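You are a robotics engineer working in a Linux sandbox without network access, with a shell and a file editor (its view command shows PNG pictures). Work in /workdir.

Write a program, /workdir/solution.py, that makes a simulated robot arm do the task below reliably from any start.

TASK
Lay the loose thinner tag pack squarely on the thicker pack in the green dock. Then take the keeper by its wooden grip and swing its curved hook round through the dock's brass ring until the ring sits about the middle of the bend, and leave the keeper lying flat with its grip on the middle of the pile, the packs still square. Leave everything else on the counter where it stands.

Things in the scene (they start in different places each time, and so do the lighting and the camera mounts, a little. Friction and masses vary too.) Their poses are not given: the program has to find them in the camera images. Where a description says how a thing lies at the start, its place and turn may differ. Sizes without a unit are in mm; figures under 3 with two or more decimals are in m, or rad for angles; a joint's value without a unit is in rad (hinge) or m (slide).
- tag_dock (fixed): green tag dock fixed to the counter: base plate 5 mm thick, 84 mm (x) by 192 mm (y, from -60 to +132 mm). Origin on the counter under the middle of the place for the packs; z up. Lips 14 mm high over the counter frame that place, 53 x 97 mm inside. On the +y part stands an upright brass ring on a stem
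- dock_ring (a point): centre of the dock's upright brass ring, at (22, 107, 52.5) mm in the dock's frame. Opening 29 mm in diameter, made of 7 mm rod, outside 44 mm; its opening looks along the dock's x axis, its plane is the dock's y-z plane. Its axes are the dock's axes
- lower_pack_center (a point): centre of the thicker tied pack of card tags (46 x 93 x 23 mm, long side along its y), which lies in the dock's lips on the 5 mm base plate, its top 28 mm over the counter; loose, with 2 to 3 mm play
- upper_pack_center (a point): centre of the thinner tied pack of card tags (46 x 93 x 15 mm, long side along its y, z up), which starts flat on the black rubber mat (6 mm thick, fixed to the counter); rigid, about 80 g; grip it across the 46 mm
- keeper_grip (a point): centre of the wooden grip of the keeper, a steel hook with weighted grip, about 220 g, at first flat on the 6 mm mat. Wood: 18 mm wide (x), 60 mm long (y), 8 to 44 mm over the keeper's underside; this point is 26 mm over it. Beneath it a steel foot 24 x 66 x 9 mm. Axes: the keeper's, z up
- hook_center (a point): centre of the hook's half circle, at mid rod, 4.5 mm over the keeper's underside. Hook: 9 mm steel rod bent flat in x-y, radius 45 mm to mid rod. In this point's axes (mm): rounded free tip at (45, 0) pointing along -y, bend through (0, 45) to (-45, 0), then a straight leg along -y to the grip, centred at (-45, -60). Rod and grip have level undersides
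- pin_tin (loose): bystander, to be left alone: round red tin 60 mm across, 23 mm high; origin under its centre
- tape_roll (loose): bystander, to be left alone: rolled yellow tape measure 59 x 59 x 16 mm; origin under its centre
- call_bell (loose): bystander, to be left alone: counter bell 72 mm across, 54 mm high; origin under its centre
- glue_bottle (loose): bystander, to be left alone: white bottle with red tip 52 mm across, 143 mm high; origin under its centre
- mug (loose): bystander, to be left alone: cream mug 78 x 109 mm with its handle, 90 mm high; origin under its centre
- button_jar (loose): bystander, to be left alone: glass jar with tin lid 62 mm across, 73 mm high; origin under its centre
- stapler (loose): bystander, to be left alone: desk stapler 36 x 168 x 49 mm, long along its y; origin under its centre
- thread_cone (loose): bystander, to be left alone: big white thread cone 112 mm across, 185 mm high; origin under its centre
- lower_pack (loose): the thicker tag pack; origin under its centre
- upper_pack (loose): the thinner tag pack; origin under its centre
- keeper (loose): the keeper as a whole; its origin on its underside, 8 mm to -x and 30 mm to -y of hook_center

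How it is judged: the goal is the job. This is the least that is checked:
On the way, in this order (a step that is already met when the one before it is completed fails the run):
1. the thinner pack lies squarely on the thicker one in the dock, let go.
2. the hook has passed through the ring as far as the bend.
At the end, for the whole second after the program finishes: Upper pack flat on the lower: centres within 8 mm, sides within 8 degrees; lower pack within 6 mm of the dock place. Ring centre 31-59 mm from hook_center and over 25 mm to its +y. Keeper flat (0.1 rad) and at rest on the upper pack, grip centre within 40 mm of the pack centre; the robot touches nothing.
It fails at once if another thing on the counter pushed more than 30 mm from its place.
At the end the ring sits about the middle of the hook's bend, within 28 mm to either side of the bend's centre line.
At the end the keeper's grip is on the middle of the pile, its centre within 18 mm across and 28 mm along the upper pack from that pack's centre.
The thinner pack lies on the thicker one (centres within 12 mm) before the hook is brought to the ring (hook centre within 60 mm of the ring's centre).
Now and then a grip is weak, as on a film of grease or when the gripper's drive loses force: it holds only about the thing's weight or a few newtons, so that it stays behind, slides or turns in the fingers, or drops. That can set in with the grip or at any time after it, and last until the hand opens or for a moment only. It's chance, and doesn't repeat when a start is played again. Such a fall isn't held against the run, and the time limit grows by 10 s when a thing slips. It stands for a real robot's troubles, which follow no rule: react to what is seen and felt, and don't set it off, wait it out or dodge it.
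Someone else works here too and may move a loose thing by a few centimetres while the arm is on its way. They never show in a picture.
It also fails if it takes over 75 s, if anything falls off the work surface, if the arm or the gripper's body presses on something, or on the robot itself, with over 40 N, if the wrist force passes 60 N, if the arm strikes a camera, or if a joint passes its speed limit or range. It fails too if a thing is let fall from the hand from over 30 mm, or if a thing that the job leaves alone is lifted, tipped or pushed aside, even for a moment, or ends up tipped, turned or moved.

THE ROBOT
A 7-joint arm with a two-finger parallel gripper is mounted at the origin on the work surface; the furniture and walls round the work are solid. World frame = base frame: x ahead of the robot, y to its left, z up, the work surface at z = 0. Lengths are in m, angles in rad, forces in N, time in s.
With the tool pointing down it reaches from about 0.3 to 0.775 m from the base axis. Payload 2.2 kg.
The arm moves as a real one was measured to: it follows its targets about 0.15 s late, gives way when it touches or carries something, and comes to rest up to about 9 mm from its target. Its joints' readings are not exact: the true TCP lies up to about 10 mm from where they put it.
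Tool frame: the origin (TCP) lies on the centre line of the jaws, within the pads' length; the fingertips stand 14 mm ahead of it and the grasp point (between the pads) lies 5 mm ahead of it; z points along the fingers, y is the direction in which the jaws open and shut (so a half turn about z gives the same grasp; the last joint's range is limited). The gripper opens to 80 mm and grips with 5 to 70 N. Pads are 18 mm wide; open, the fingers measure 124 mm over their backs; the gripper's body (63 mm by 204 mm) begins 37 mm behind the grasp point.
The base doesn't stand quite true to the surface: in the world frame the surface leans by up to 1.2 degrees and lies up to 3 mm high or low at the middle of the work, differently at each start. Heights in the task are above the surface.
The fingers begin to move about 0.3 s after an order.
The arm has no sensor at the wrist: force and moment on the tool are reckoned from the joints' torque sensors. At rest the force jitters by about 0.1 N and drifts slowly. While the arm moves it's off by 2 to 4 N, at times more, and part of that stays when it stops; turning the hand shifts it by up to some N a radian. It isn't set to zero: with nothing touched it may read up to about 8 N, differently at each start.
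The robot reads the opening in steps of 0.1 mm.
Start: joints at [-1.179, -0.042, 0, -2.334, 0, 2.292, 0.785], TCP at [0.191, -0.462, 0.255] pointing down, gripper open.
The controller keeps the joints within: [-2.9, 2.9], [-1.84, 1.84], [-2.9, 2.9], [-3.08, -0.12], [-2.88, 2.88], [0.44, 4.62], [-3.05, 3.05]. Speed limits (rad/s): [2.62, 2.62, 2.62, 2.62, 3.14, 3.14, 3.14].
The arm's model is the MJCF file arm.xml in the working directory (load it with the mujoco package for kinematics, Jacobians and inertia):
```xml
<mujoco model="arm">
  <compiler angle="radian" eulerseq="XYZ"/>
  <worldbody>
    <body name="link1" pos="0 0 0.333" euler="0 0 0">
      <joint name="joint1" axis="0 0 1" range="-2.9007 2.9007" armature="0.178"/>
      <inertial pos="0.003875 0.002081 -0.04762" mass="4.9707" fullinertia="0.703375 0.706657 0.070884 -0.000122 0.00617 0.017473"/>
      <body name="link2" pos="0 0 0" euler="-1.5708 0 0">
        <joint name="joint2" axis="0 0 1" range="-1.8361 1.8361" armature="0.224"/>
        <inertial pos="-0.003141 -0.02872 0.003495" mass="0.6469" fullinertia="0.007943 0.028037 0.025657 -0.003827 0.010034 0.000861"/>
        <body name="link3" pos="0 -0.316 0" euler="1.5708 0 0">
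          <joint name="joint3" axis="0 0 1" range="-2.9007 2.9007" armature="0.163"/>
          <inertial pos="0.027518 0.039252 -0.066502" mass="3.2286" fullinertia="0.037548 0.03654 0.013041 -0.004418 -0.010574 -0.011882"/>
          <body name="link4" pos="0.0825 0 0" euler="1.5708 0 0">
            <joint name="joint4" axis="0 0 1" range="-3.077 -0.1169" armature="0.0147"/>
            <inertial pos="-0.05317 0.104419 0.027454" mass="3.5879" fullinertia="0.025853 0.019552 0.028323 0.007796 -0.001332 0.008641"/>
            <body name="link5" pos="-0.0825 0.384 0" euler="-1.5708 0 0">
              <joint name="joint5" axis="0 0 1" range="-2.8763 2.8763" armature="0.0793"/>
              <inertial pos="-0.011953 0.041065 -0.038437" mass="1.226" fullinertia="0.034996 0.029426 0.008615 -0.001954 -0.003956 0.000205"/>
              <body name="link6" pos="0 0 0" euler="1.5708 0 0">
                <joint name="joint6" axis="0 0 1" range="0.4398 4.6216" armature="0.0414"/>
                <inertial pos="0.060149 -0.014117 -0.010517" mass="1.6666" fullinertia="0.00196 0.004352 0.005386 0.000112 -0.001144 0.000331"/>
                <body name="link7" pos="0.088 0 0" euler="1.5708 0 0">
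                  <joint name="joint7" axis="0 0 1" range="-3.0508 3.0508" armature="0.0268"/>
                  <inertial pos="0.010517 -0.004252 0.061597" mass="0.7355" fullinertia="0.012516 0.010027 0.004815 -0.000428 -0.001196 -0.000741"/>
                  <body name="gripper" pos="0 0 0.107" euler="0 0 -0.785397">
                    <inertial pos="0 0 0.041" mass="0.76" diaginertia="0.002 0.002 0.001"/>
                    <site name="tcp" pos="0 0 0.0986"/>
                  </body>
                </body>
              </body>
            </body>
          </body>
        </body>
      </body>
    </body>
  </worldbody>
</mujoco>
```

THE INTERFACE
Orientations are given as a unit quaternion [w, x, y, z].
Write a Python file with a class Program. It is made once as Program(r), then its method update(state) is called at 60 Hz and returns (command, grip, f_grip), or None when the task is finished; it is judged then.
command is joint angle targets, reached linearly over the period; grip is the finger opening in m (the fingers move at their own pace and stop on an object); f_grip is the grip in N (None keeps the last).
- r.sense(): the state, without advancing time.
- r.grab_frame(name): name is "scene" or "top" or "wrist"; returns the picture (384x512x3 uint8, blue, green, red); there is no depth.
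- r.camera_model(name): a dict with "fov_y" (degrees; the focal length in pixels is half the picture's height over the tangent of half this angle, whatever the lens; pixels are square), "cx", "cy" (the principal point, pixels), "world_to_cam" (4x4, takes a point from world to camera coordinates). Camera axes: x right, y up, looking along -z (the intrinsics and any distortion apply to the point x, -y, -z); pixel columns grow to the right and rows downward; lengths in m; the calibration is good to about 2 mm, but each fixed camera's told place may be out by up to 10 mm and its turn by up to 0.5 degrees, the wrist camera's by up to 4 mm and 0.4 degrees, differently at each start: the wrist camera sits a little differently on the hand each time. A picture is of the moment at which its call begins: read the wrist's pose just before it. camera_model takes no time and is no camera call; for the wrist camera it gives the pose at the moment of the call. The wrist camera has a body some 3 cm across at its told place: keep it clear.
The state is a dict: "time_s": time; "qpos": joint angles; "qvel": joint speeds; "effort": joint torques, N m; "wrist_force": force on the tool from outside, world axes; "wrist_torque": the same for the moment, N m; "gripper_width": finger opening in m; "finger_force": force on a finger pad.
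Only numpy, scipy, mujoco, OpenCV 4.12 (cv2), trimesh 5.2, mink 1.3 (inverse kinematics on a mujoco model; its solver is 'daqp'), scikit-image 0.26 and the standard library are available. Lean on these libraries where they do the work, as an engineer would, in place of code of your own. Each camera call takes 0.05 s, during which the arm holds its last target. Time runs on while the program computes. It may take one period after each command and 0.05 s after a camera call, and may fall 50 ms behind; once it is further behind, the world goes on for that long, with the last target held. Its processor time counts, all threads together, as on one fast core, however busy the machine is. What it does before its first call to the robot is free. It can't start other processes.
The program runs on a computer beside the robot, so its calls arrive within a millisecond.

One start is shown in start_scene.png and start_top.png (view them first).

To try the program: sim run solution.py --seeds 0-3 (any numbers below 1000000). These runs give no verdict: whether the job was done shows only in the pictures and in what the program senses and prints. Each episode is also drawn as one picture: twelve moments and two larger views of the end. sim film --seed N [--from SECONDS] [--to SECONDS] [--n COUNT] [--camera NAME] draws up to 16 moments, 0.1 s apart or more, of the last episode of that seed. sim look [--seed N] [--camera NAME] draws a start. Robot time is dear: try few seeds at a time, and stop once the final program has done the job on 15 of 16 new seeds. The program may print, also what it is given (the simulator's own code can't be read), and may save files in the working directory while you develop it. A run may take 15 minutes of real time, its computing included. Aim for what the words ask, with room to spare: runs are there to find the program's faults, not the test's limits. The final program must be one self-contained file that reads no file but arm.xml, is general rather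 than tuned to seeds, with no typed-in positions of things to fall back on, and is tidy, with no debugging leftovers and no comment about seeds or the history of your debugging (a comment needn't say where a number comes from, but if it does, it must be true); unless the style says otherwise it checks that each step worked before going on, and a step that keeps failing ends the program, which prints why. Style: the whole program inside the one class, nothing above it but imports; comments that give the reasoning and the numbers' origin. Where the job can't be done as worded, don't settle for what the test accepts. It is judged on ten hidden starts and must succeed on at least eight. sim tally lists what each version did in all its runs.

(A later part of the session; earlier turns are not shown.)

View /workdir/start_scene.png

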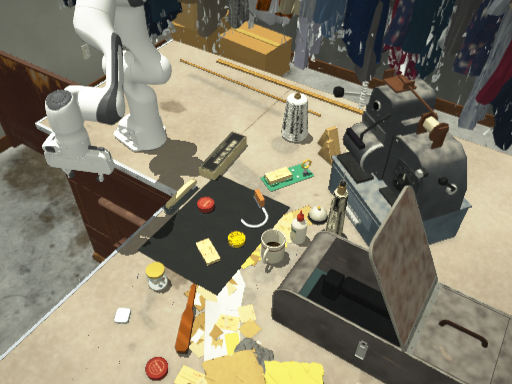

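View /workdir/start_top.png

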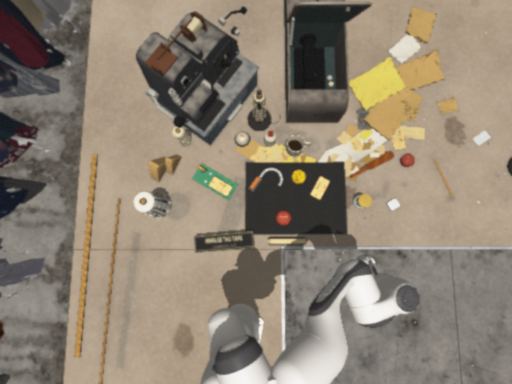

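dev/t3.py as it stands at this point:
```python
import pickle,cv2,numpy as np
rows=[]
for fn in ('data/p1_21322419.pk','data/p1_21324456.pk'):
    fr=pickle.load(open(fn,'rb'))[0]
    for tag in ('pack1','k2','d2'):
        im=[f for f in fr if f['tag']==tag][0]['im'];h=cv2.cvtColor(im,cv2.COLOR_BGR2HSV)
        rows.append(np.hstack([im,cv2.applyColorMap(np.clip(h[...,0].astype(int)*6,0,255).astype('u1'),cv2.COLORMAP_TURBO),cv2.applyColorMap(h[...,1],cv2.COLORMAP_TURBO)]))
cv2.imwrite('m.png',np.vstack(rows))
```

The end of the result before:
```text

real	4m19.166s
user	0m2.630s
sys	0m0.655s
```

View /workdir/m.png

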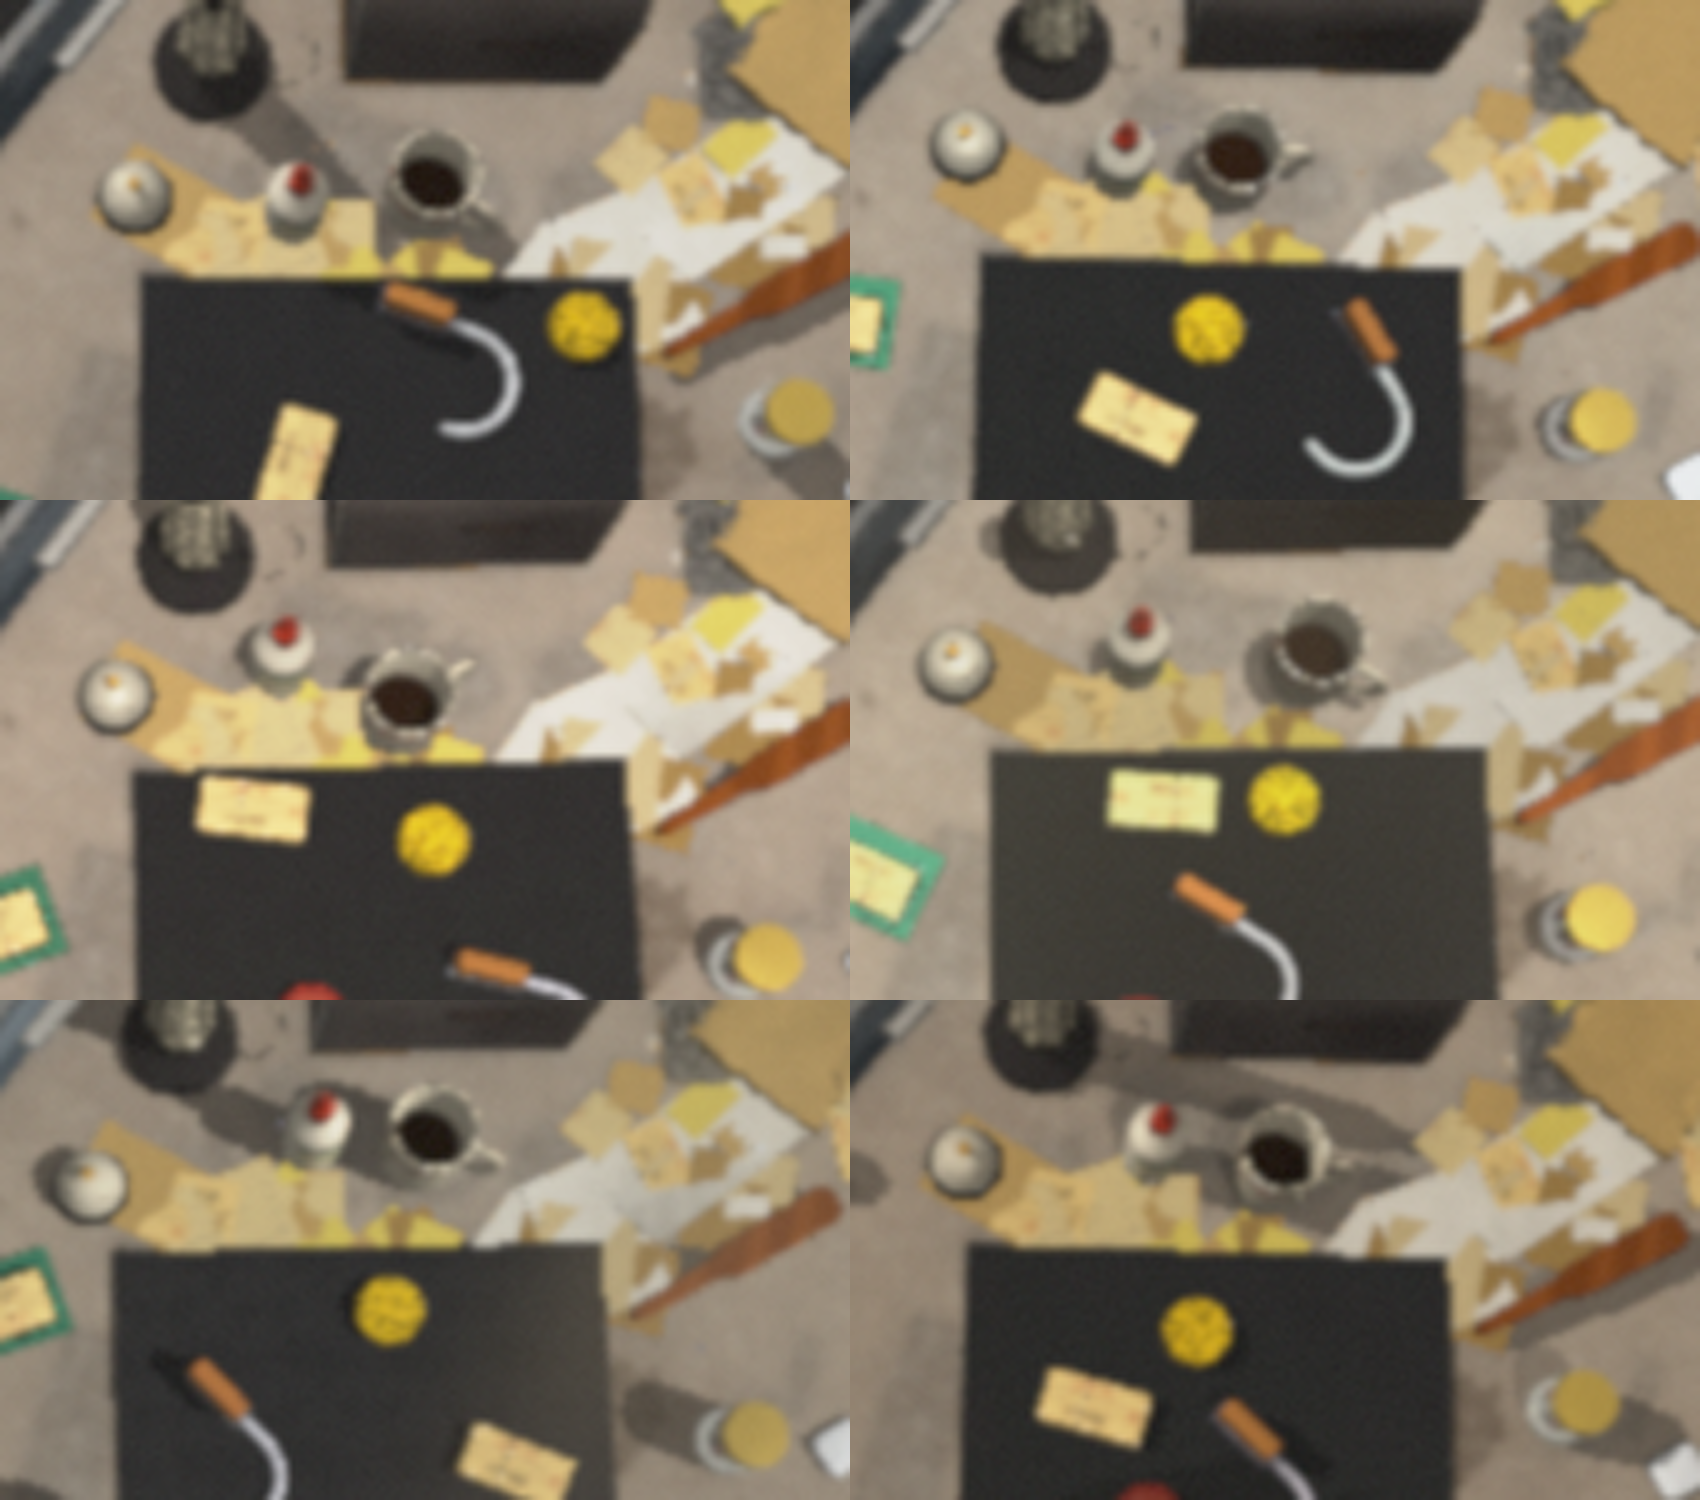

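```bash
cd /workdir; cat > dev/vis.py <<'E'
    # ------------------------------------------------------------------ geometry

    @staticmethod
    def frame(xyz=(0, 0, 0), yaw=0.0, pitch=0.0, roll=0.0):
        T = np.eye(4)
        T[:3, :3] = Rotation.from_euler("ZYX", [yaw, pitch, roll]).as_matrix()
        T[:3, 3] = xyz
        return T

    @staticmethod
    def apply(T, points):
        return np.asarray(points) @ T[:3, :3].T + T[:3, 3]

    @staticmethod
    def heading(T):
        return np.arctan2(T[1, 0], T[0, 0])

    @staticmethod
    def tilt(T):
        return np.arccos(np.clip(T[2, 2], -1, 1))

    @staticmethod
    def wrap(angle, period=2 * np.pi):
        return (angle + period / 2) % period - period / 2

    def hook_point(self, along):
        """Mid-rod points in the keeper's frame, `along` m from the tip (negative: ahead of it)."""
        along = np.asarray(along, float)
        angle = np.clip(along / self.BEND, 0, np.pi)
        straight = np.abs(along - angle * self.BEND)
        return self.HOOK_CENTRE + np.stack(
            [self.BEND * np.cos(angle), self.BEND * np.sin(angle) - straight, 0 * angle], -1)

    # ------------------------------------------------------------------ models of the things
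    # An outline model is a table with one row per edge point: position, tangent, radius of the
    # edge's rounding, the normals of the two faces that meet there (zero on a rod), and colour.

    def box_edges(self, colour, centre, size, rounding=0.0):
        half, rows = np.array(size) / 2 - rounding, []
        for t, a, b in np.eye(3)[[[0, 1, 2], [1, 2, 0], [2, 0, 1]]]:
            reach = half @ t - 0.002
            for s in np.linspace(-reach, reach, max(int(reach / 0.0015), 0)):
                for n1, n2 in product((a, -a), (b, -b)):
                    rows.append(np.r_[centre + s * t + half * (n1 + n2), t, rounding, n1, n2,
                                      self.COLOURS.index(colour)])
        return np.array(rows)

    def rod_edges(self, colour, points, radius):
        tangent = np.gradient(points, axis=0)
        tangent /= np.linalg.norm(tangent, axis=1, keepdims=True)
        rest = np.r_[radius, np.zeros(6), self.COLOURS.index(colour)]
        return np.c_[points, tangent, np.tile(rest, (len(points), 1))]

    def build_outlines(self):
        turn = np.linspace(0, 2 * np.pi, 48)
        ring = self.RING + 0.018 * np.c_[0 * turn, np.cos(turn), np.sin(turn)]
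        hook = self.hook_point(np.arange(0.004, np.pi * self.BEND + 0.022, 0.003))
        outlines = {name: self.box_edges("card", (0, 0, size[2] / 2), size)
                    for name, size in self.PACKS.items()}
        outlines["dock"] = np.r_[self.box_edges("green", (0, 0.036, 0.0025), (0.084, 0.192, 0.005)),
                                 self.rod_edges("brass", ring, 0.0035)]
        outlines["keeper"] = np.r_[self.box_edges("wood", self.GRIP, (0.018, 0.060, 0.036), 0.003),
                                   self.rod_edges("steel", hook, 0.0045)]
        return outlines

    def build_templates(self):
        """Plan views for the coarse search: per thing, its turns and layers (colour, height, kernels)."""
        y, x = np.mgrid[-40:41, -40:41] * self.CELL

        def rect(w, h, cy=0.0):
            return (np.abs(x) < w / 2) & (np.abs(y - cy) < h / 2)

        def disc(radius):
            return np.hypot(x, y) < radius

        def layer(colour, height, shape, turns, inner=1.0, outer=-1.0):
            # Mean of the colour within the shape less its mean in a band round it: 1 is a perfect match.
            gap = distance_transform_edt(~shape) * self.CELL
            band = (gap > 0.005) & (gap < 0.015)
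            kernel = np.float32(inner * shape / shape.sum() + outer * band / band.sum())
            n = int(np.hypot(x, y)[gap < 0.015].max() / self.CELL) + 1
            kernel = kernel[40 - n:41 + n, 40 - n:41 + n]
            return colour, height, [cv2.warpAffine(kernel, cv2.getRotationMatrix2D((n, n), -np.degrees(t), 1),
                                                   kernel.shape) for t in turns]

        full, half, none = np.radians(np.arange(0, 360, 8)), np.radians(np.arange(0, 180, 7.5)), [0.0]
        line = self.hook_point(np.arange(0, np.pi * self.BEND + 0.025, 0.002))
        hook = np.hypot(x[..., None] - line[:, 0], y[..., None] - line[:, 1]).min(-1) < 0.0045
        pack = rect(0.046, 0.093)
        card = layer("card", 0.015, pack, half)
        templates = {
            "dock": (full, [layer("green", 0.005, rect(0.084, 0.192, 0.036) & ~pack, full),
                            layer("card", 0.028, pack, full)]),
            "upper": (half, [card]),
            "upper on mat": (half, [card, layer("dark", 0.0, pack, half, -1.0, 1.0)]),
            "keeper": (full, [layer("wood", 0.040, rect(0.020, 0.060), full), layer("steel", 0.005, hook, full)])}
        for name, (colour, mark_radius, mark_height, _, _) in self.BYSTANDERS.items():
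            templates[name] = (none, [layer(colour, mark_height, disc(mark_radius), none)])
        return templates

    # ------------------------------------------------------------------ vision

    def classify(self, image):
        """Soft colour classes from log ratios of the channels, which shadows hardly change."""
        def ramp(value, zero, one):
            return np.clip((value - zero) / np.float32(one - zero), 0, 1)

        b, g, r = cv2.split(np.log(image + 5))
        rg, gb, light = r - g, g - b, np.maximum(image[..., 1], image[..., 2])
        green, lit = ramp(rg, -0.1, -0.3), ramp(light, 35, 65)
        solid = lit * (1 - green)
        return {"green": green,
                "card": solid * ramp(gb - rg, 0.04, 0.13) * ramp(gb, 0.54, 0.42),
                "wood": solid * ramp(rg + gb / 2, 0.27, 0.47) * ramp(gb, 0.18, 0.3) * ramp(gb, 0.72, 0.56),
                "brass": solid * ramp(gb, 0.33, 0.48),
                "steel": ramp(np.abs(rg) + np.abs(gb), 0.17, 0.07) * ramp(light, 45, 115),
                "red": lit * ramp(rg - gb, 0.12, 0.4),
                "dark": ramp(light, 120, 75),
                "coffee": ramp(light, 120, 75) * ramp(rg, 0.06, 0.18)}

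    def make_view(self, picture, camera):
        image = cv2.GaussianBlur(np.float32(picture), (3, 3), 0.6)
        focal = image.shape[0] / 2 / np.tan(np.radians(camera["fov_y"]) / 2)
        K = np.array([[focal, 0, camera["cx"]], [0, focal, camera["cy"]], [0, 0, 1]])
        to_camera = np.diag([1.0, -1, -1, 1]) @ np.array(camera["world_to_cam"])
        return SimpleNamespace(image=image, colours=self.classify(image), P=K @ to_camera[:3],
                               eye=inv(to_camera)[:3, 3], hidden=np.zeros(image.shape[:2], np.float32))

    @staticmethod
    def project(view, points):
        h = points @ view.P[:, :3].T + view.P[:, 3]
        return h[:, :2] / h[:, 2:]

    def box_mask(self, view, T, size):
        """Pixels covered by a box that stands on the origin of T."""
        corners = np.array(list(product((-0.5, 0.5), (-0.5, 0.5), (0, 1)))) * size
        hull = cv2.convexHull(np.int32(np.round(self.project(view, self.apply(T, corners)))))
        return cv2.fillConvexPoly(np.zeros_like(view.hidden), hull, 1.0)

    def search(self, view, name, centre, radius, floor, ignore=0.0):
        """Best flat pose of a thing within `radius` of `centre`, and its match (0 to 1)."""
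        turns, layers = self.templates[name]
        n = int((radius + 0.1) / self.CELL)
        corner = np.asarray(centre[:2]) - n * self.CELL
        y, x = np.mgrid[:2 * n + 1, :2 * n + 1] * self.CELL + corner[::-1, None, None]
        match = np.zeros((len(turns),) + x.shape, np.float32)
        for colour, height, kernels in layers:
            to_world = [[self.CELL, 0, corner[0]], [0, self.CELL, corner[1]], [0, 0, floor + height], [0, 0, 1]]
            plan = cv2.warpPerspective(view.colours[colour] * (1 - 0.6 * ignore), view.P @ to_world, x.shape,
                                       flags=cv2.INTER_LINEAR | cv2.WARP_INVERSE_MAP)
            match += [cv2.filter2D(plan, -1, k, borderType=cv2.BORDER_CONSTANT) for k in kernels]
        match *= np.hypot(x - centre[0], y - centre[1]) < radius
        turn, i, j = np.unravel_index(match.argmax(), match.shape)
        return self.frame((x[i, j], y[i, j], floor), turns[turn]), match.max() / len(layers)

    def outline(self, view, name, T):
        """The thing's silhouette at pose T: world points, outward normals, colours."""
        table = self.outlines[name]
        normal = np.cross(table[:, 3:6], table[:, :3] - self.apply(inv(T), view.eye))
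        normal /= np.linalg.norm(normal, axis=1, keepdims=True)
        table, normal = np.r_[table, table], np.r_[normal, -normal]
        keep = ((normal * table[:, 7:10]).sum(1) >= 0) & ((normal * table[:, 10:13]).sum(1) >= 0)
        table, normal = table[keep], normal[keep]
        return self.apply(T, table[:, :3] + table[:, 6:7] * normal), normal @ T[:3, :3].T, table[:, 13]

    def fit(self, view, name, guess, slack, ignore=0.0, spans=(16, 12, 8, 5, 3, 3)):
        """Pull a thing's outline onto the picture's edges (robust Gauss-Newton, all six freedoms).

        slack = (m in plan, m in height, rad of tilt, rad of turn) says how far the guess is trusted.
        Returns the pose and the share of the visible outline that lies on an edge.
        """
        prior = np.diag(1.0 / np.array(slack)[[0, 0, 1, 2, 2, 3]] ** 2)
        hidden = np.maximum(view.hidden, np.float32(ignore))
        T = guess.copy()
        for span in spans:
            points, normals, colours = self.outline(view, name, T)
            pixels = self.project(view, points)
            across = (self.project(view, points + 1e-4 * normals) - pixels) / 1e-4
            depth = points @ view.P[2, :3] + view.P[2, 3]
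            # A silhouette's normal is square to the line of sight, so only motion along it counts.
            gain = np.linalg.norm(across, axis=1)
            steps = np.arange(-span - 3, span + 4)
            ruler = np.float32(pixels[:, None] + steps[:, None] * (across / gain[:, None])[:, None])
            colour = cv2.remap(view.image, ruler, None, cv2.INTER_LINEAR)
            member = np.zeros(ruler.shape[:2], np.float32)
            for c in np.unique(colours):
                member[colours == c] = cv2.remap(view.colours[self.COLOURS[int(c)]], ruler[colours == c], None,
                                                 cv2.INTER_LINEAR)
            blind = cv2.remap(hidden, ruler, None, cv2.INTER_NEAREST, borderValue=1.0)
            seen = (blind[:, span:span + 7].max(1) == 0) & (depth > 0)
            # The class says which edge is the thing's; the colour gradient says exactly where it is.
            step = (member[:, :-6] + member[:, 1:-5] - member[:, 5:-1] - member[:, 6:]) / 2
            gradient = np.linalg.norm(colour[:, 4:-2] - colour[:, 2:-4], axis=2)
            response = (np.maximum(step, 0) * np.sqrt(gradient) * (1 - blind[:, 3:-3])
                        * np.exp(-0.5 * (steps[3:-3] / span) ** 2))
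            rows, best = np.arange(len(points)), response.argmax(1)
            near = np.clip(best[:, None] + [-1, 0, 1], 0, 2 * span)
            mass = gradient[rows[:, None], near] ** 2 + 1e-6
            offset = (mass * (near - span)).sum(1) / mass.sum(1)
            found = seen & (step[rows, best] > 0.25)
            J = gain[:, None] * np.c_[normals, np.cross(points - T[:3, 3], normals)]
            drift = np.r_[T[:3, 3] - guess[:3, 3], Rotation.from_matrix(T[:3, :3] @ guess[:3, :3].T).as_rotvec()]
            delta = np.zeros(6)
            for scale in (span, span / 2, span / 3):
                # Neighbouring points err alike, so each counts as if good to 2 pixels only.
                weight = found / (1 + ((offset - J @ delta) / scale) ** 2) ** 2 / 2.0 ** 2
                delta = np.linalg.solve(J.T * weight @ J + prior, J.T * weight @ offset - prior @ drift)
            T[:3, 3] += delta[:3]
            T[:3, :3] = Rotation.from_rotvec(delta[3:]).as_matrix() @ T[:3, :3]
        on_edge = found & (np.abs(offset - J @ delta) < 1.8)
        return T, on_edge.sum() / max(seen.sum(), 0.3 * len(seen))
E
cat > dev/head0.py <<'E'
from itertools import product
from types import SimpleNamespace
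import cv2, numpy as np
from numpy.linalg import inv
from scipy.ndimage import distance_transform_edt
from scipy.spatial.transform import Rotation
class Program:
    RING=np.array([.022,.107,.0525]);BEND=.045;HOOK_CENTRE=np.array([.045,.06,.0045]);GRIP=np.array([0,0,.026])
    PACKS={"upper":(.046,.093,.015),"lower":(.046,.093,.023)};CELL=.004
    COLOURS=("green","card","wood","brass","steel")
    BYSTANDERS={"mug":("coffee",.027,.06,.039,.09),"glue":("red",.010,.125,.026,.143),"tin":("red",.03,.029,.03,.029),"tape":("brass",.029,.022,.03,.022),"jar":("brass",.029,.073,.031,.073)}
    def __init__(s): s.outlines=s.build_outlines(); s.templates=s.build_templates()
E
cat > dev/t5.py <<'E'
import pickle,time,glob
exec(open('dev/head0.py').read()+open('dev/vis.py').read())
np.set_printoptions(precision=1,suppress=True,linewidth=200)
p=Program();out=[]
def pr(T): return np.r_[T[:3,3]*1e3,Rotation.from_matrix(T[:3,:3]).as_euler('ZYX',degrees=True)]
def draw(im,v,n,T):
    for u in p.project(v,p.outline(v,n,T)[0]): cv2.circle(im,tuple(np.int32(u.round()).tolist()),0,(255,0,255),-1)
for fn in sorted(glob.glob('data/p1_*')):
    fr=pickle.load(open(fn,'rb'))[0];v=p.make_view(fr[0]['im'],fr[0]['c']);G={}
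    for n,k,fl in (('upper','upper on mat',.006),('keeper','keeper',.006),('dock','dock',0)):
        t=time.time();G[n],s=p.search(v,k,(.55,-.05),.45,fl);print(n,pr(G[n]),s,time.time()-t)
    for f in fr:
        n={'p':'upper','k':'keeper','d':'dock'}.get(f['tag'][0])
        if not n: continue
        t=time.time();v=p.make_view(f['im'],f['c']);t0=time.time();T0,s=p.search(v,n,G[n][:3,3],.06,G[n][2,3]);t1=time.time()
        ig=cv2.dilate(v.colours['card'].round(),np.ones((3,3)))*0
        T,q=p.fit(v,n,T0,(.01,.006,.02,.1));im=f['im'].copy();draw(im,v,n,T)
        print(f['tag'],pr(T0),'%.2f'%s,pr(T),'%.2f'%q,np.array([t0-t,t1-t0,time.time()-t1])*1e3)
        if n=='dock':
            L,q=p.fit(v,'lower',T@p.frame((0,0,.005)),(.003,.001,.003,.04));print('   lower',pr(inv(T)@L),q,'ring',p.apply(T,p.RING)*1e3);draw(im,v,'lower',L)
        out.append(im)
while len(out)%4: out.append(out[0]*0)
cv2.imwrite('m.png',np.vstack([np.hstack(out[i:i+4]) for i in range(0,len(out),4)]))
E
python dev/t5.py
```

View /workdir/m.png

```text
upper [ 590. -150.    6.   90.    0.    0.] 0.54603463 0.2121589183807373
keeper [ 486. -202.    6. -136.    0.    0.] 0.76386976 0.33958864212036133
dock [530. 206.   0.  32.   0.   0.] 0.65421385 0.3291769027709961
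pack1 [ 594. -166.    6.   90.    0.    0.] 0.93 [ 595.2 -166.     8.6   93.8    0.    -0.2] 1.00 [ 5.3 15.4  4.7]
pack2 [ 594. -166.    6.   90.    0.    0.] 0.93 [ 596.  -164.7    9.6   94.     0.2   -0.1] 0.99 [ 3.3 15.2  4.2]
pack2 [ 594. -166.    6.   90.    0.    0.] 0.93 [ 596.1 -164.7    9.7   94.     0.2   -0.1] 0.99 [ 2.9 15.3  4.3]
k1 [ 498. -222.    6. -136.    0.    0.] 0.73 [ 495.4 -219.3   12.7 -133.5   -0.1    0.6] 1.00 [ 2.7 63.7  5.2]
k2 [ 498. -218.    6. -136.    0.    0.] 0.62 [ 495.7 -217.8   12.2 -133.4   -0.1    0.9] 1.00 [ 3.1 63.5  5.3]
d1 [542. 190.   0.  32.   0.   0.] 0.75 [546.6 190.1   5.6  30.9  -4.3  -0.6] 0.80 [ 3.  66.8  6.5]
   lower [-4.2 -0.7  4.8 -0.1  0.   0. ] 0.96875 ring [506.9 291.7  58.4]
d2 [542. 190.   0.  32.   0.   0.] 0.71 [545.7 191.5   5.4  30.9  -4.2  -0.6] 0.71 [ 2.8 68.4  6.9]
   lower [-4.2 -0.9  4.8 -0.   0.   0. ] 0.9166666666666666 ring [506.  293.1  58.3]
d2 [542. 190.   0.  32.   0.   0.] 0.71 [545.8 191.5   5.   30.9  -4.1  -0.5] 0.69 [ 3.1 68.4  7. ]
   lower [-4.  -0.9  5.3 -0.1  0.   0. ] 0.8958333333333334 ring [506.3 293.   58.1]
d3 [550. 190.   0.  32.   0.   0.] 0.73 [551.3 193.    4.3  30.9  -4.1  -0.8] 0.62 [ 3.4 70.6  6.8]
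   lower [-4.2 -1.1  5.6 -0.1  0.  -0. ] 0.7916666666666666 ring [511.7 294.9  56.7]
upper [ 494.  -334.     6.   157.5    0.     0. ] 0.6566873 0.21068835258483887
keeper [602. -98.   6. 144.   0.   0.] 0.7436037 0.3153104782104492
dock [510.  90.   0. -24.   0.   0.] 0.70202327 0.3189549446105957
pack1 [ 502.  -354.     6.   157.5    0.     0. ] 0.91 [ 503.  -354.8    4.4  159.9    0.1   -0.5] 1.00 [ 3.4 15.5  4.8]
pack2 [ 506.  -350.     6.   157.5    0.     0. ] 0.92 [ 503.5 -353.3    4.7  160.     0.1   -0.7] 0.99 [ 3.4 15.8  4.6]
pack2 [ 506.  -350.     6.   157.5    0.     0. ] 0.92 [ 503.5 -353.4    4.8  160.     0.1   -0.7] 0.99 [ 3.5 15.3  4.3]
k1 [ 598. -106.    6.  144.    0.    0.] 0.78 [ 600.2 -103.4    9.   146.5    0.6    0.4] 0.99 [ 3.2 64.1  4.8]
k2 [ 598. -106.    6.  144.    0.    0.] 0.73 [ 600.4 -102.2    9.1  146.7    0.7    0.6] 1.00 [ 2.9 63.5  5. ]
d1 [510.  82.   0. -24.   0.   0.] 0.78 [513.2  77.4   6.8 -20.9  -5.8   0.5] 0.72 [ 3.2 67.8  6.4]
   lower [-4.1  0.2  4.6 -0.7  0.  -0.1] 0.90625 ring [566.7 171.   62.2]
d2 [506.  82.   0. -24.   0.   0.] 0.76 [511.9  78.4   5.8 -20.9  -5.6   0.6] 0.69 [ 2.8 67.1  6.7]
   lower [-4.4  0.6  3.6 -0.3  0.  -0. ] 0.90625 ring [565.5 171.9  61.3]
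d2 [510.  82.   0. -24.   0.   0.] 0.76 [513.5  82.6   5.8 -20.9  -5.6   0.6] 0.72 [ 4.6 69.1  6.7]
   lower [-4.4 -3.6  3.9 -0.4  0.  -0. ] 0.8854166666666666 ring [567.1 176.1  61.3]
d3 [514.  82.   0. -24.   0.   0.] 0.77 [516.7  81.1   3.2 -20.8  -5.6   0.9] 0.62 [ 2.8 69.3  6.8]
   lower [-3.7 -0.8  5.4 -0.6 -0.  -0. ] 0.9390243902439024 ring [569.9 174.5  59.2]
```

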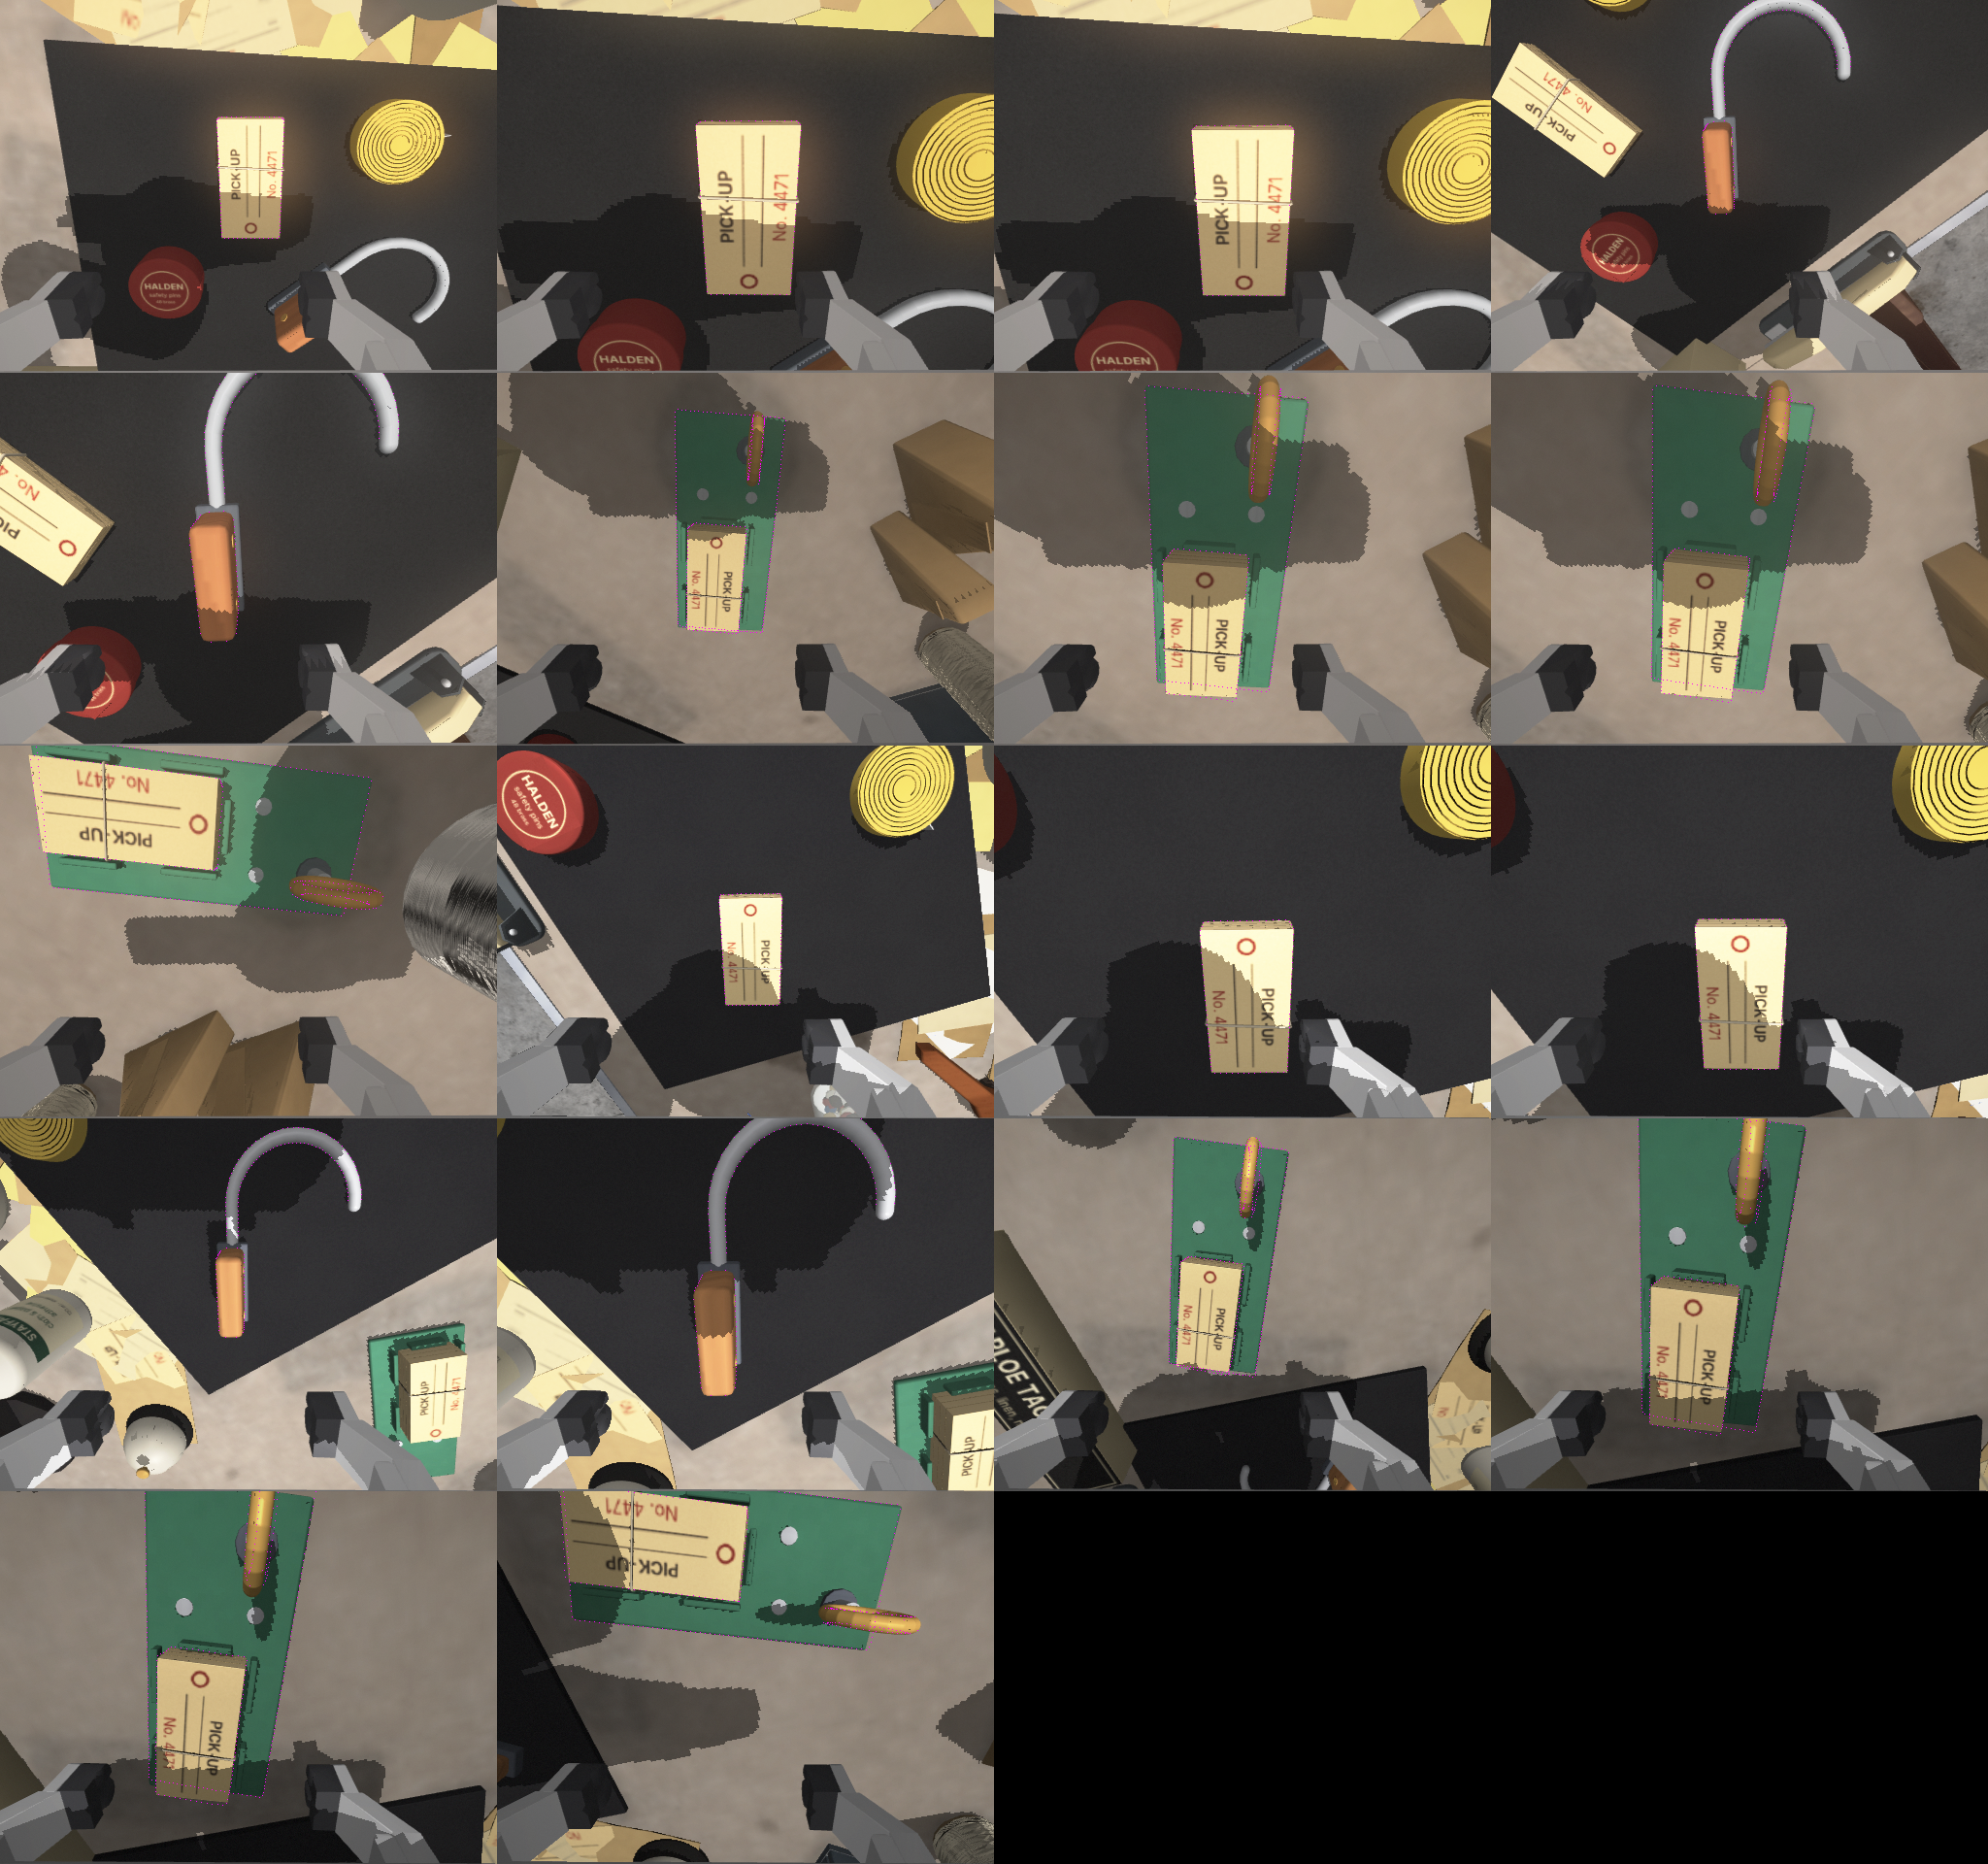

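```bash
cd /workdir; cat > dev/t6.py <<'E'
import pickle,time,glob
exec(open('dev/head0.py').read()+open('dev/vis.py').read())
np.set_printoptions(precision=1,suppress=True,linewidth=200)
p=Program()
def pr(T): return np.r_[T[:3,3]*1e3,Rotation.from_matrix(T[:3,:3]).as_euler('ZYX',degrees=True)]
p.outlines['plate']=p.box_edges("green", (0, 0.036, 0.0025), (0.084, 0.192, 0.005))
turn = np.linspace(0, 2 * np.pi, 48);p.outlines['ring']=p.rod_edges('brass',0.018 * np.c_[0 * turn, np.cos(turn), np.sin(turn)],.0035)
for fn in sorted(glob.glob('data/p1_*')):
    fr=pickle.load(open(fn,'rb'))[0];v=p.make_view(fr[0]['im'],fr[0]['c']);G,s=p.search(v,'dock',(.55,-.05),.45,0)
    for f in fr:
        if f['tag'][0]!='d':continue
        v=p.make_view(f['im'],f['c']);T0,s=p.search(v,'dock',G[:3,3],.06,0)
        T,q=p.fit(v,'plate',T0,(.01,.006,.01,.1),spans=(16,12,12,8,5,3,3));L,q2=p.fit(v,'lower',T@p.frame((-.004,0,.005)),(.01,.005,.003,.04))
        R,q3=p.fit(v,'ring',T@p.frame(p.RING-[.005,0,0]),(.01,.005,.003,.01))
        print(f['tag'],pr(T),'%.2f %.2f %.2f'%(q,q2,q3),pr(inv(T)@L),pr(inv(T)@R))
E
python dev/t6.py
```

```text
d1 [546.8 190.1   4.9  30.7   0.   -0.2] 0.89 1.00 0.62 [-6.2 -1.2  3.3  0.   0.   0. ] [ 16.5 107.4  52.9  -0.1   0.    0. ]
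d2 [546.  191.7   4.4  30.8  -0.   -0.4] 0.88 1.00 0.54 [-6.3 -1.4  4.1 -0.1  0.   0. ] [ 16.5 107.1  54.8  -0.1   0.   -0. ]
d2 [546.2 191.6   4.4  30.8  -0.   -0.4] 0.88 0.99 0.54 [-6.3 -1.3  4.1 -0.1  0.   0. ] [ 16.4 107.2  55.3  -0.    0.    0. ]
d3 [552.2 192.3   4.7  30.7   0.   -0.3] 0.86 0.79 0.50 [-6.4  0.6  5.3 -0.   0.   0. ] [ 15.9 107.3  54.8  -0.   -0.    0. ]
d1 [513.5  77.6   4.9 -21.    0.    0.2] 0.89 1.00 1.00 [-6.6 -0.9  2.5 -0.5 -0.   0. ] [ 14.5 108.   52.5   0.    0.   -0. ]
d2 [512.8  79.5   4.2 -20.9  -0.1   0.2] 0.89 0.98 0.76 [-6.5 -0.9  3.5 -0.5 -0.   0. ] [ 14.9 107.8  52.6   0.1   0.    0. ]
d2 [512.8  79.5   4.3 -20.9  -0.1   0.3] 0.89 0.98 0.72 [-6.5 -0.8  3.6 -0.6  0.   0. ] [ 14.8 108.3  52.7   0.1   0.    0. ]
d3 [516.6  80.5   4.1 -21.   -0.    0.3] 0.85 0.99 0.49 [-6.3 -0.4  2.8 -0.3 -0.   0. ] [ 15.3 107.2  52.4   0.1  -0.    0. ]
```

```bash
cd /workdir; python - <<'E'
s=open('dev/vis.py').read()
s=s.replace('(0, 0.036, 0.0025), (0.084','(0.006, 0.036, 0.0025), (0.084').replace('def rect(w, h, cy=0.0):\n            return (np.abs(x) <','def rect(w, h, cx=0.0, cy=0.0):\n            return (np.abs(x - cx) <').replace('rect(0.084, 0.192, 0.036)','rect(0.084, 0.192, 0.006, 0.036)')
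s=s.replace('''    def rod_edges(self, colour, points, radius):
''','''    def rod_edges(self, colour, points, radius, outward):
''').replace('''        rest = np.r_[radius, np.zeros(6), self.COLOURS.index(colour)]
        return np.c_[points, tangent, np.tile(rest, (len(points), 1))]''','''        ones = np.ones(len(points))
        return np.c_[points, tangent, radius * ones, outward, outward, self.COLOURS.index(colour) * ones]''')
s=s.replace('ring, 0.0035)','ring, 0.0035, ring - self.RING)').replace('hook, 0.0045)]','hook, 0.0045, 0 * hook)]')
open('dev/vis.py','w').write(s)
E
python dev/t5.py | grep -A1 '^d[123]'
cat > dev/t7.py <<'E'
import pickle,time,glob
exec(open('dev/head0.py').read()+open('dev/vis.py').read())
np.set_printoptions(precision=2,suppress=True,linewidth=200)
p=Program();c=pickle.load(open('data/p1_21322419.pk','rb'))[0][0]['c'];R={};ims=[]
for fn in sorted(glob.glob('tops/*')):
    im=cv2.imread(fn);v=p.make_view(im,c);G={};S={}
    for n,k,fl in (('upper','upper on mat',.006),('keeper','keeper',.006),('dock','dock',0)): G[n],S[n]=p.search(v,k,(.55,-.05),.45,fl)
    for n in p.BYSTANDERS:
        ctr,rad={'mug':((.75,-.2),.15),'glue':((.75,-.2),.2),'tin':((.51,-.22),.26),'tape':((.51,-.2),.27),'jar':((.5,-.55),.1)}[n]
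        G[n],S[n]=p.search(v,n,ctr,rad,0)
    R[fn]=(G,S)
pickle.dump(R,open('data/tops.pk','wb'))
for n in G:
    a=np.array([np.r_[g[n][:2,3],np.degrees(p.heading(g[n])),s[n]] for g,s in R.values()]);print(n,a.min(0),np.median(a,0),a.max(0))
def gap(T,o,r):
    d=np.abs(p.apply(inv(T),o[:3,3])[:2])-[.102,.0315];return (np.linalg.norm(np.maximum(d,0))+min(d.max(),0)-r)*1e3
for fn,(G,S) in R.items():
    for n,off in (('upper',0),('keeper',.015)):
        for b in ('mug','glue','jar'):
            g=gap(G[n]@p.frame((0,off,0)),G[b],p.BYSTANDERS[b][3])
            if g<12: print(fn,n,b,'%.0f'%g,p.apply(inv(G[n]),G[b][:3,3])[:2]*1e3)
        for b in ('tin','tape'):
            d=np.abs(p.apply(inv(G[n]),G[b][:3,3])[:2])-[.06 if n=='upper' else .045,.012];g=(np.linalg.norm(np.maximum(d,0))-.03)*1e3
            if g<12: print(fn,n,b,'%.0f'%g)
print(sorted(int(np.degrees(p.wrap(p.heading(g['keeper'])+np.pi/2+2)-2)) for g,s in R.values()))
print(sorted(int(1e3*np.linalg.norm(g['keeper'][:2,3]-g['upper'][:2,3])) for g,s in R.values())[:10])
E
python dev/t7.py
```

```text
d1 [542. 186.   0.  32.   0.   0.] 0.81 [541.7 187.1   5.   30.7   0.4  -0.4] 0.91 [ 3.4 66.9  6.4]
   lower [-0.3 -0.7  4.4  0.  -0.   0. ] 1.0 ring [506.2 290.8  56.7]
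d2 [542. 186.   0.  32.   0.   0.] 0.75 [540.9 188.6   4.6  30.8   0.6  -0.6] 0.89 [ 2.9 66.   6.1]
   lower [-0.5 -1.2  4.3 -0.1  0.   0. ] 1.0 ring [505.2 292.5  55.8]
d2 [542. 186.   0.  32.   0.   0.] 0.75 [541.1 188.5   4.6  30.8   0.6  -0.6] 0.89 [ 2.8 65.3  6.1]
   lower [-0.6 -1.1  4.3 -0.2  0.   0. ] 0.9895833333333334 ring [505.4 292.4  55.8]
d3 [546. 190.   0.  32.   0.   0.] 0.79 [546.9 189.4   4.9  30.7   0.3  -0.7] 0.88 [ 3.2 65.5  6. ]
   lower [-0.5  0.1  4.7 -0.1 -0.   0. ] 0.8125 ring [511.1 293.4  56. ]
--
d1 [506.  82.   0. -24.   0.   0.] 0.79 [507.8  79.8   4.7 -21.   -0.9   0.4] 0.92 [ 3.1 69.4  6.5]
   lower [-0.  -0.3  4.3 -0.6  0.   0. ] 1.0 ring [565.7 171.7  58.4]
d2 [506.  82.   0. -24.   0.   0.] 0.79 [507.   81.5   4.  -20.9  -1.    0.5] 0.84 [ 3.3 68.7  7. ]
   lower [ 0.1 -0.3  4.4 -0.5 -0.   0. ] 0.9479166666666666 ring [564.8 173.5  57.8]
d2 [506.  82.   0. -24.   0.   0.] 0.79 [507.1  81.5   4.1 -20.9  -1.    0.5] 0.85 [ 3.1 69.2  6.6]
   lower [ 0.  -0.2  4.4 -0.5 -0.   0. ] 0.9270833333333334 ring [564.8 173.5  58. ]
d3 [510.  82.   0. -24.   0.   0.] 0.79 [511.   82.6   3.8 -21.   -0.7   0.5] 0.88 [ 3.2 68.9  6.1]
   lower [-0.  -0.2  3.9 -0.4  0.   0. ] 1.0 ring [569.1 174.4  57.5]
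upper [ 0.37 -0.39  0.    0.45] [ 0.5  -0.2  82.5   0.68] [  0.61  -0.04 172.5    0.79]
keeper [   0.4    -0.41 -176.      0.67] [  0.51  -0.23 120.     0.76] [  0.63  -0.03 176.     0.84]
dock [  0.4    0.07 -40.     0.52] [0.49 0.12 0.   0.77] [ 0.63  0.26 48.    0.86]
mug [ 0.67 -0.32  0.    0.31] [ 0.71 -0.26  0.    0.67] [ 0.77 -0.21  0.    0.77]
glue [ 0.68 -0.21  0.    0.43] [ 0.72 -0.15  0.    0.71] [ 0.77 -0.1   0.    0.85]
tin [ 0.35 -0.31  0.    0.76] [ 0.39 -0.18  0.    0.84] [ 0.53 -0.04  0.    0.91]
tape [ 0.44 -0.42  0.    0.7 ] [ 0.59 -0.26  0.    0.87] [ 0.63 -0.11  0.    0.94]
jar [ 0.42 -0.59  0.    0.63] [ 0.49 -0.53  0.    0.83] [ 0.55 -0.49  0.    0.9 ]
tops/101.png keeper glue -14 [-111.18  -23.91]
tops/103.png upper tin -8
tops/105.png upper tape 1
tops/106.png upper jar 5 [-89.59  67.49]
tops/106.png keeper glue 2 [-129.85   40.88]
tops/107.png keeper tape 3
tops/109.png upper tape 4
tops/11.png keeper mug -34 [-98.76 -21.05]
tops/114.png upper glue 10 [100.03 -67.63]
tops/119.png upper tin 8
tops/119.png keeper tape -3
tops/12.png upper tape 7
tops/120.png upper jar 7 [-138.4    42.17]
tops/125.png upper tape -2
tops/126.png keeper tape -1
tops/134.png keeper tape -1
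tops/14.png upper glue 8 [136. -26.]
tops/143.png keeper jar 12 [-140.48  -35.51]
tops/145.png keeper glue -1 [-127.13   -1.58]
tops/15.png upper glue -4 [124.  22.]
tops/150.png upper mug 11 [151.76  -5.46]
tops/151.png keeper tin 4
tops/153.png upper tin 3
tops/155.png keeper mug -7 [-133.26   54.89]
tops/160.png keeper jar 11 [-101.32   88.52]
tops/161.png upper tape 8
tops/164.png upper tin 6
tops/166.png keeper glue 10 [-138.04   24.43]
tops/167.png upper tape 5
tops/171.png keeper tin -2
tops/176.png upper tin 8
tops/179.png upper tape -8
tops/183.png keeper glue -9 [-113.96   58.33]
tops/187.png keeper glue 11 [-138.04  -24.43]
tops/191.png upper tape 7
tops/192.png keeper jar 9 [-137.19   66.21]
tops/195.png keeper tin 3
tops/198.png keeper jar -13 [-119.55   10.55]
[-198, -198, -181, -181, -173, -173, -173, -173, -173, -173, -173, -166, -166, -166, -166, -166, -157, -157, -157, -157, -150, -150, -150, -150, -150, -150, -150, -150, -150, -142, -142, -142, -142, -142, -142, -134, -134, -134, -134, -134, -134, -134, -134, -134, -134, -134, -134, -126, -126, -126, -126, -126, -126, -126, -126, -126, -126, -126, -126, -126, -126, -117, -117, -109, -109, -109, -109, -109, -109, -101, -101, -101, -101, -101, -101, -101, -94, -94, -94, -86, -86, -78, -78, -78, -78, -70, -70, -70, -70, -70, -70, -70, -62, -62, -62, -62, -62, -62, -54, -45, -45, -37, -37, -37, -30, -30, -22, -22, -13, -13, -6, -6, -6, -6, 2, 2]
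[92, 100, 103, 104, 105, 110, 112, 112, 113, 116]
```

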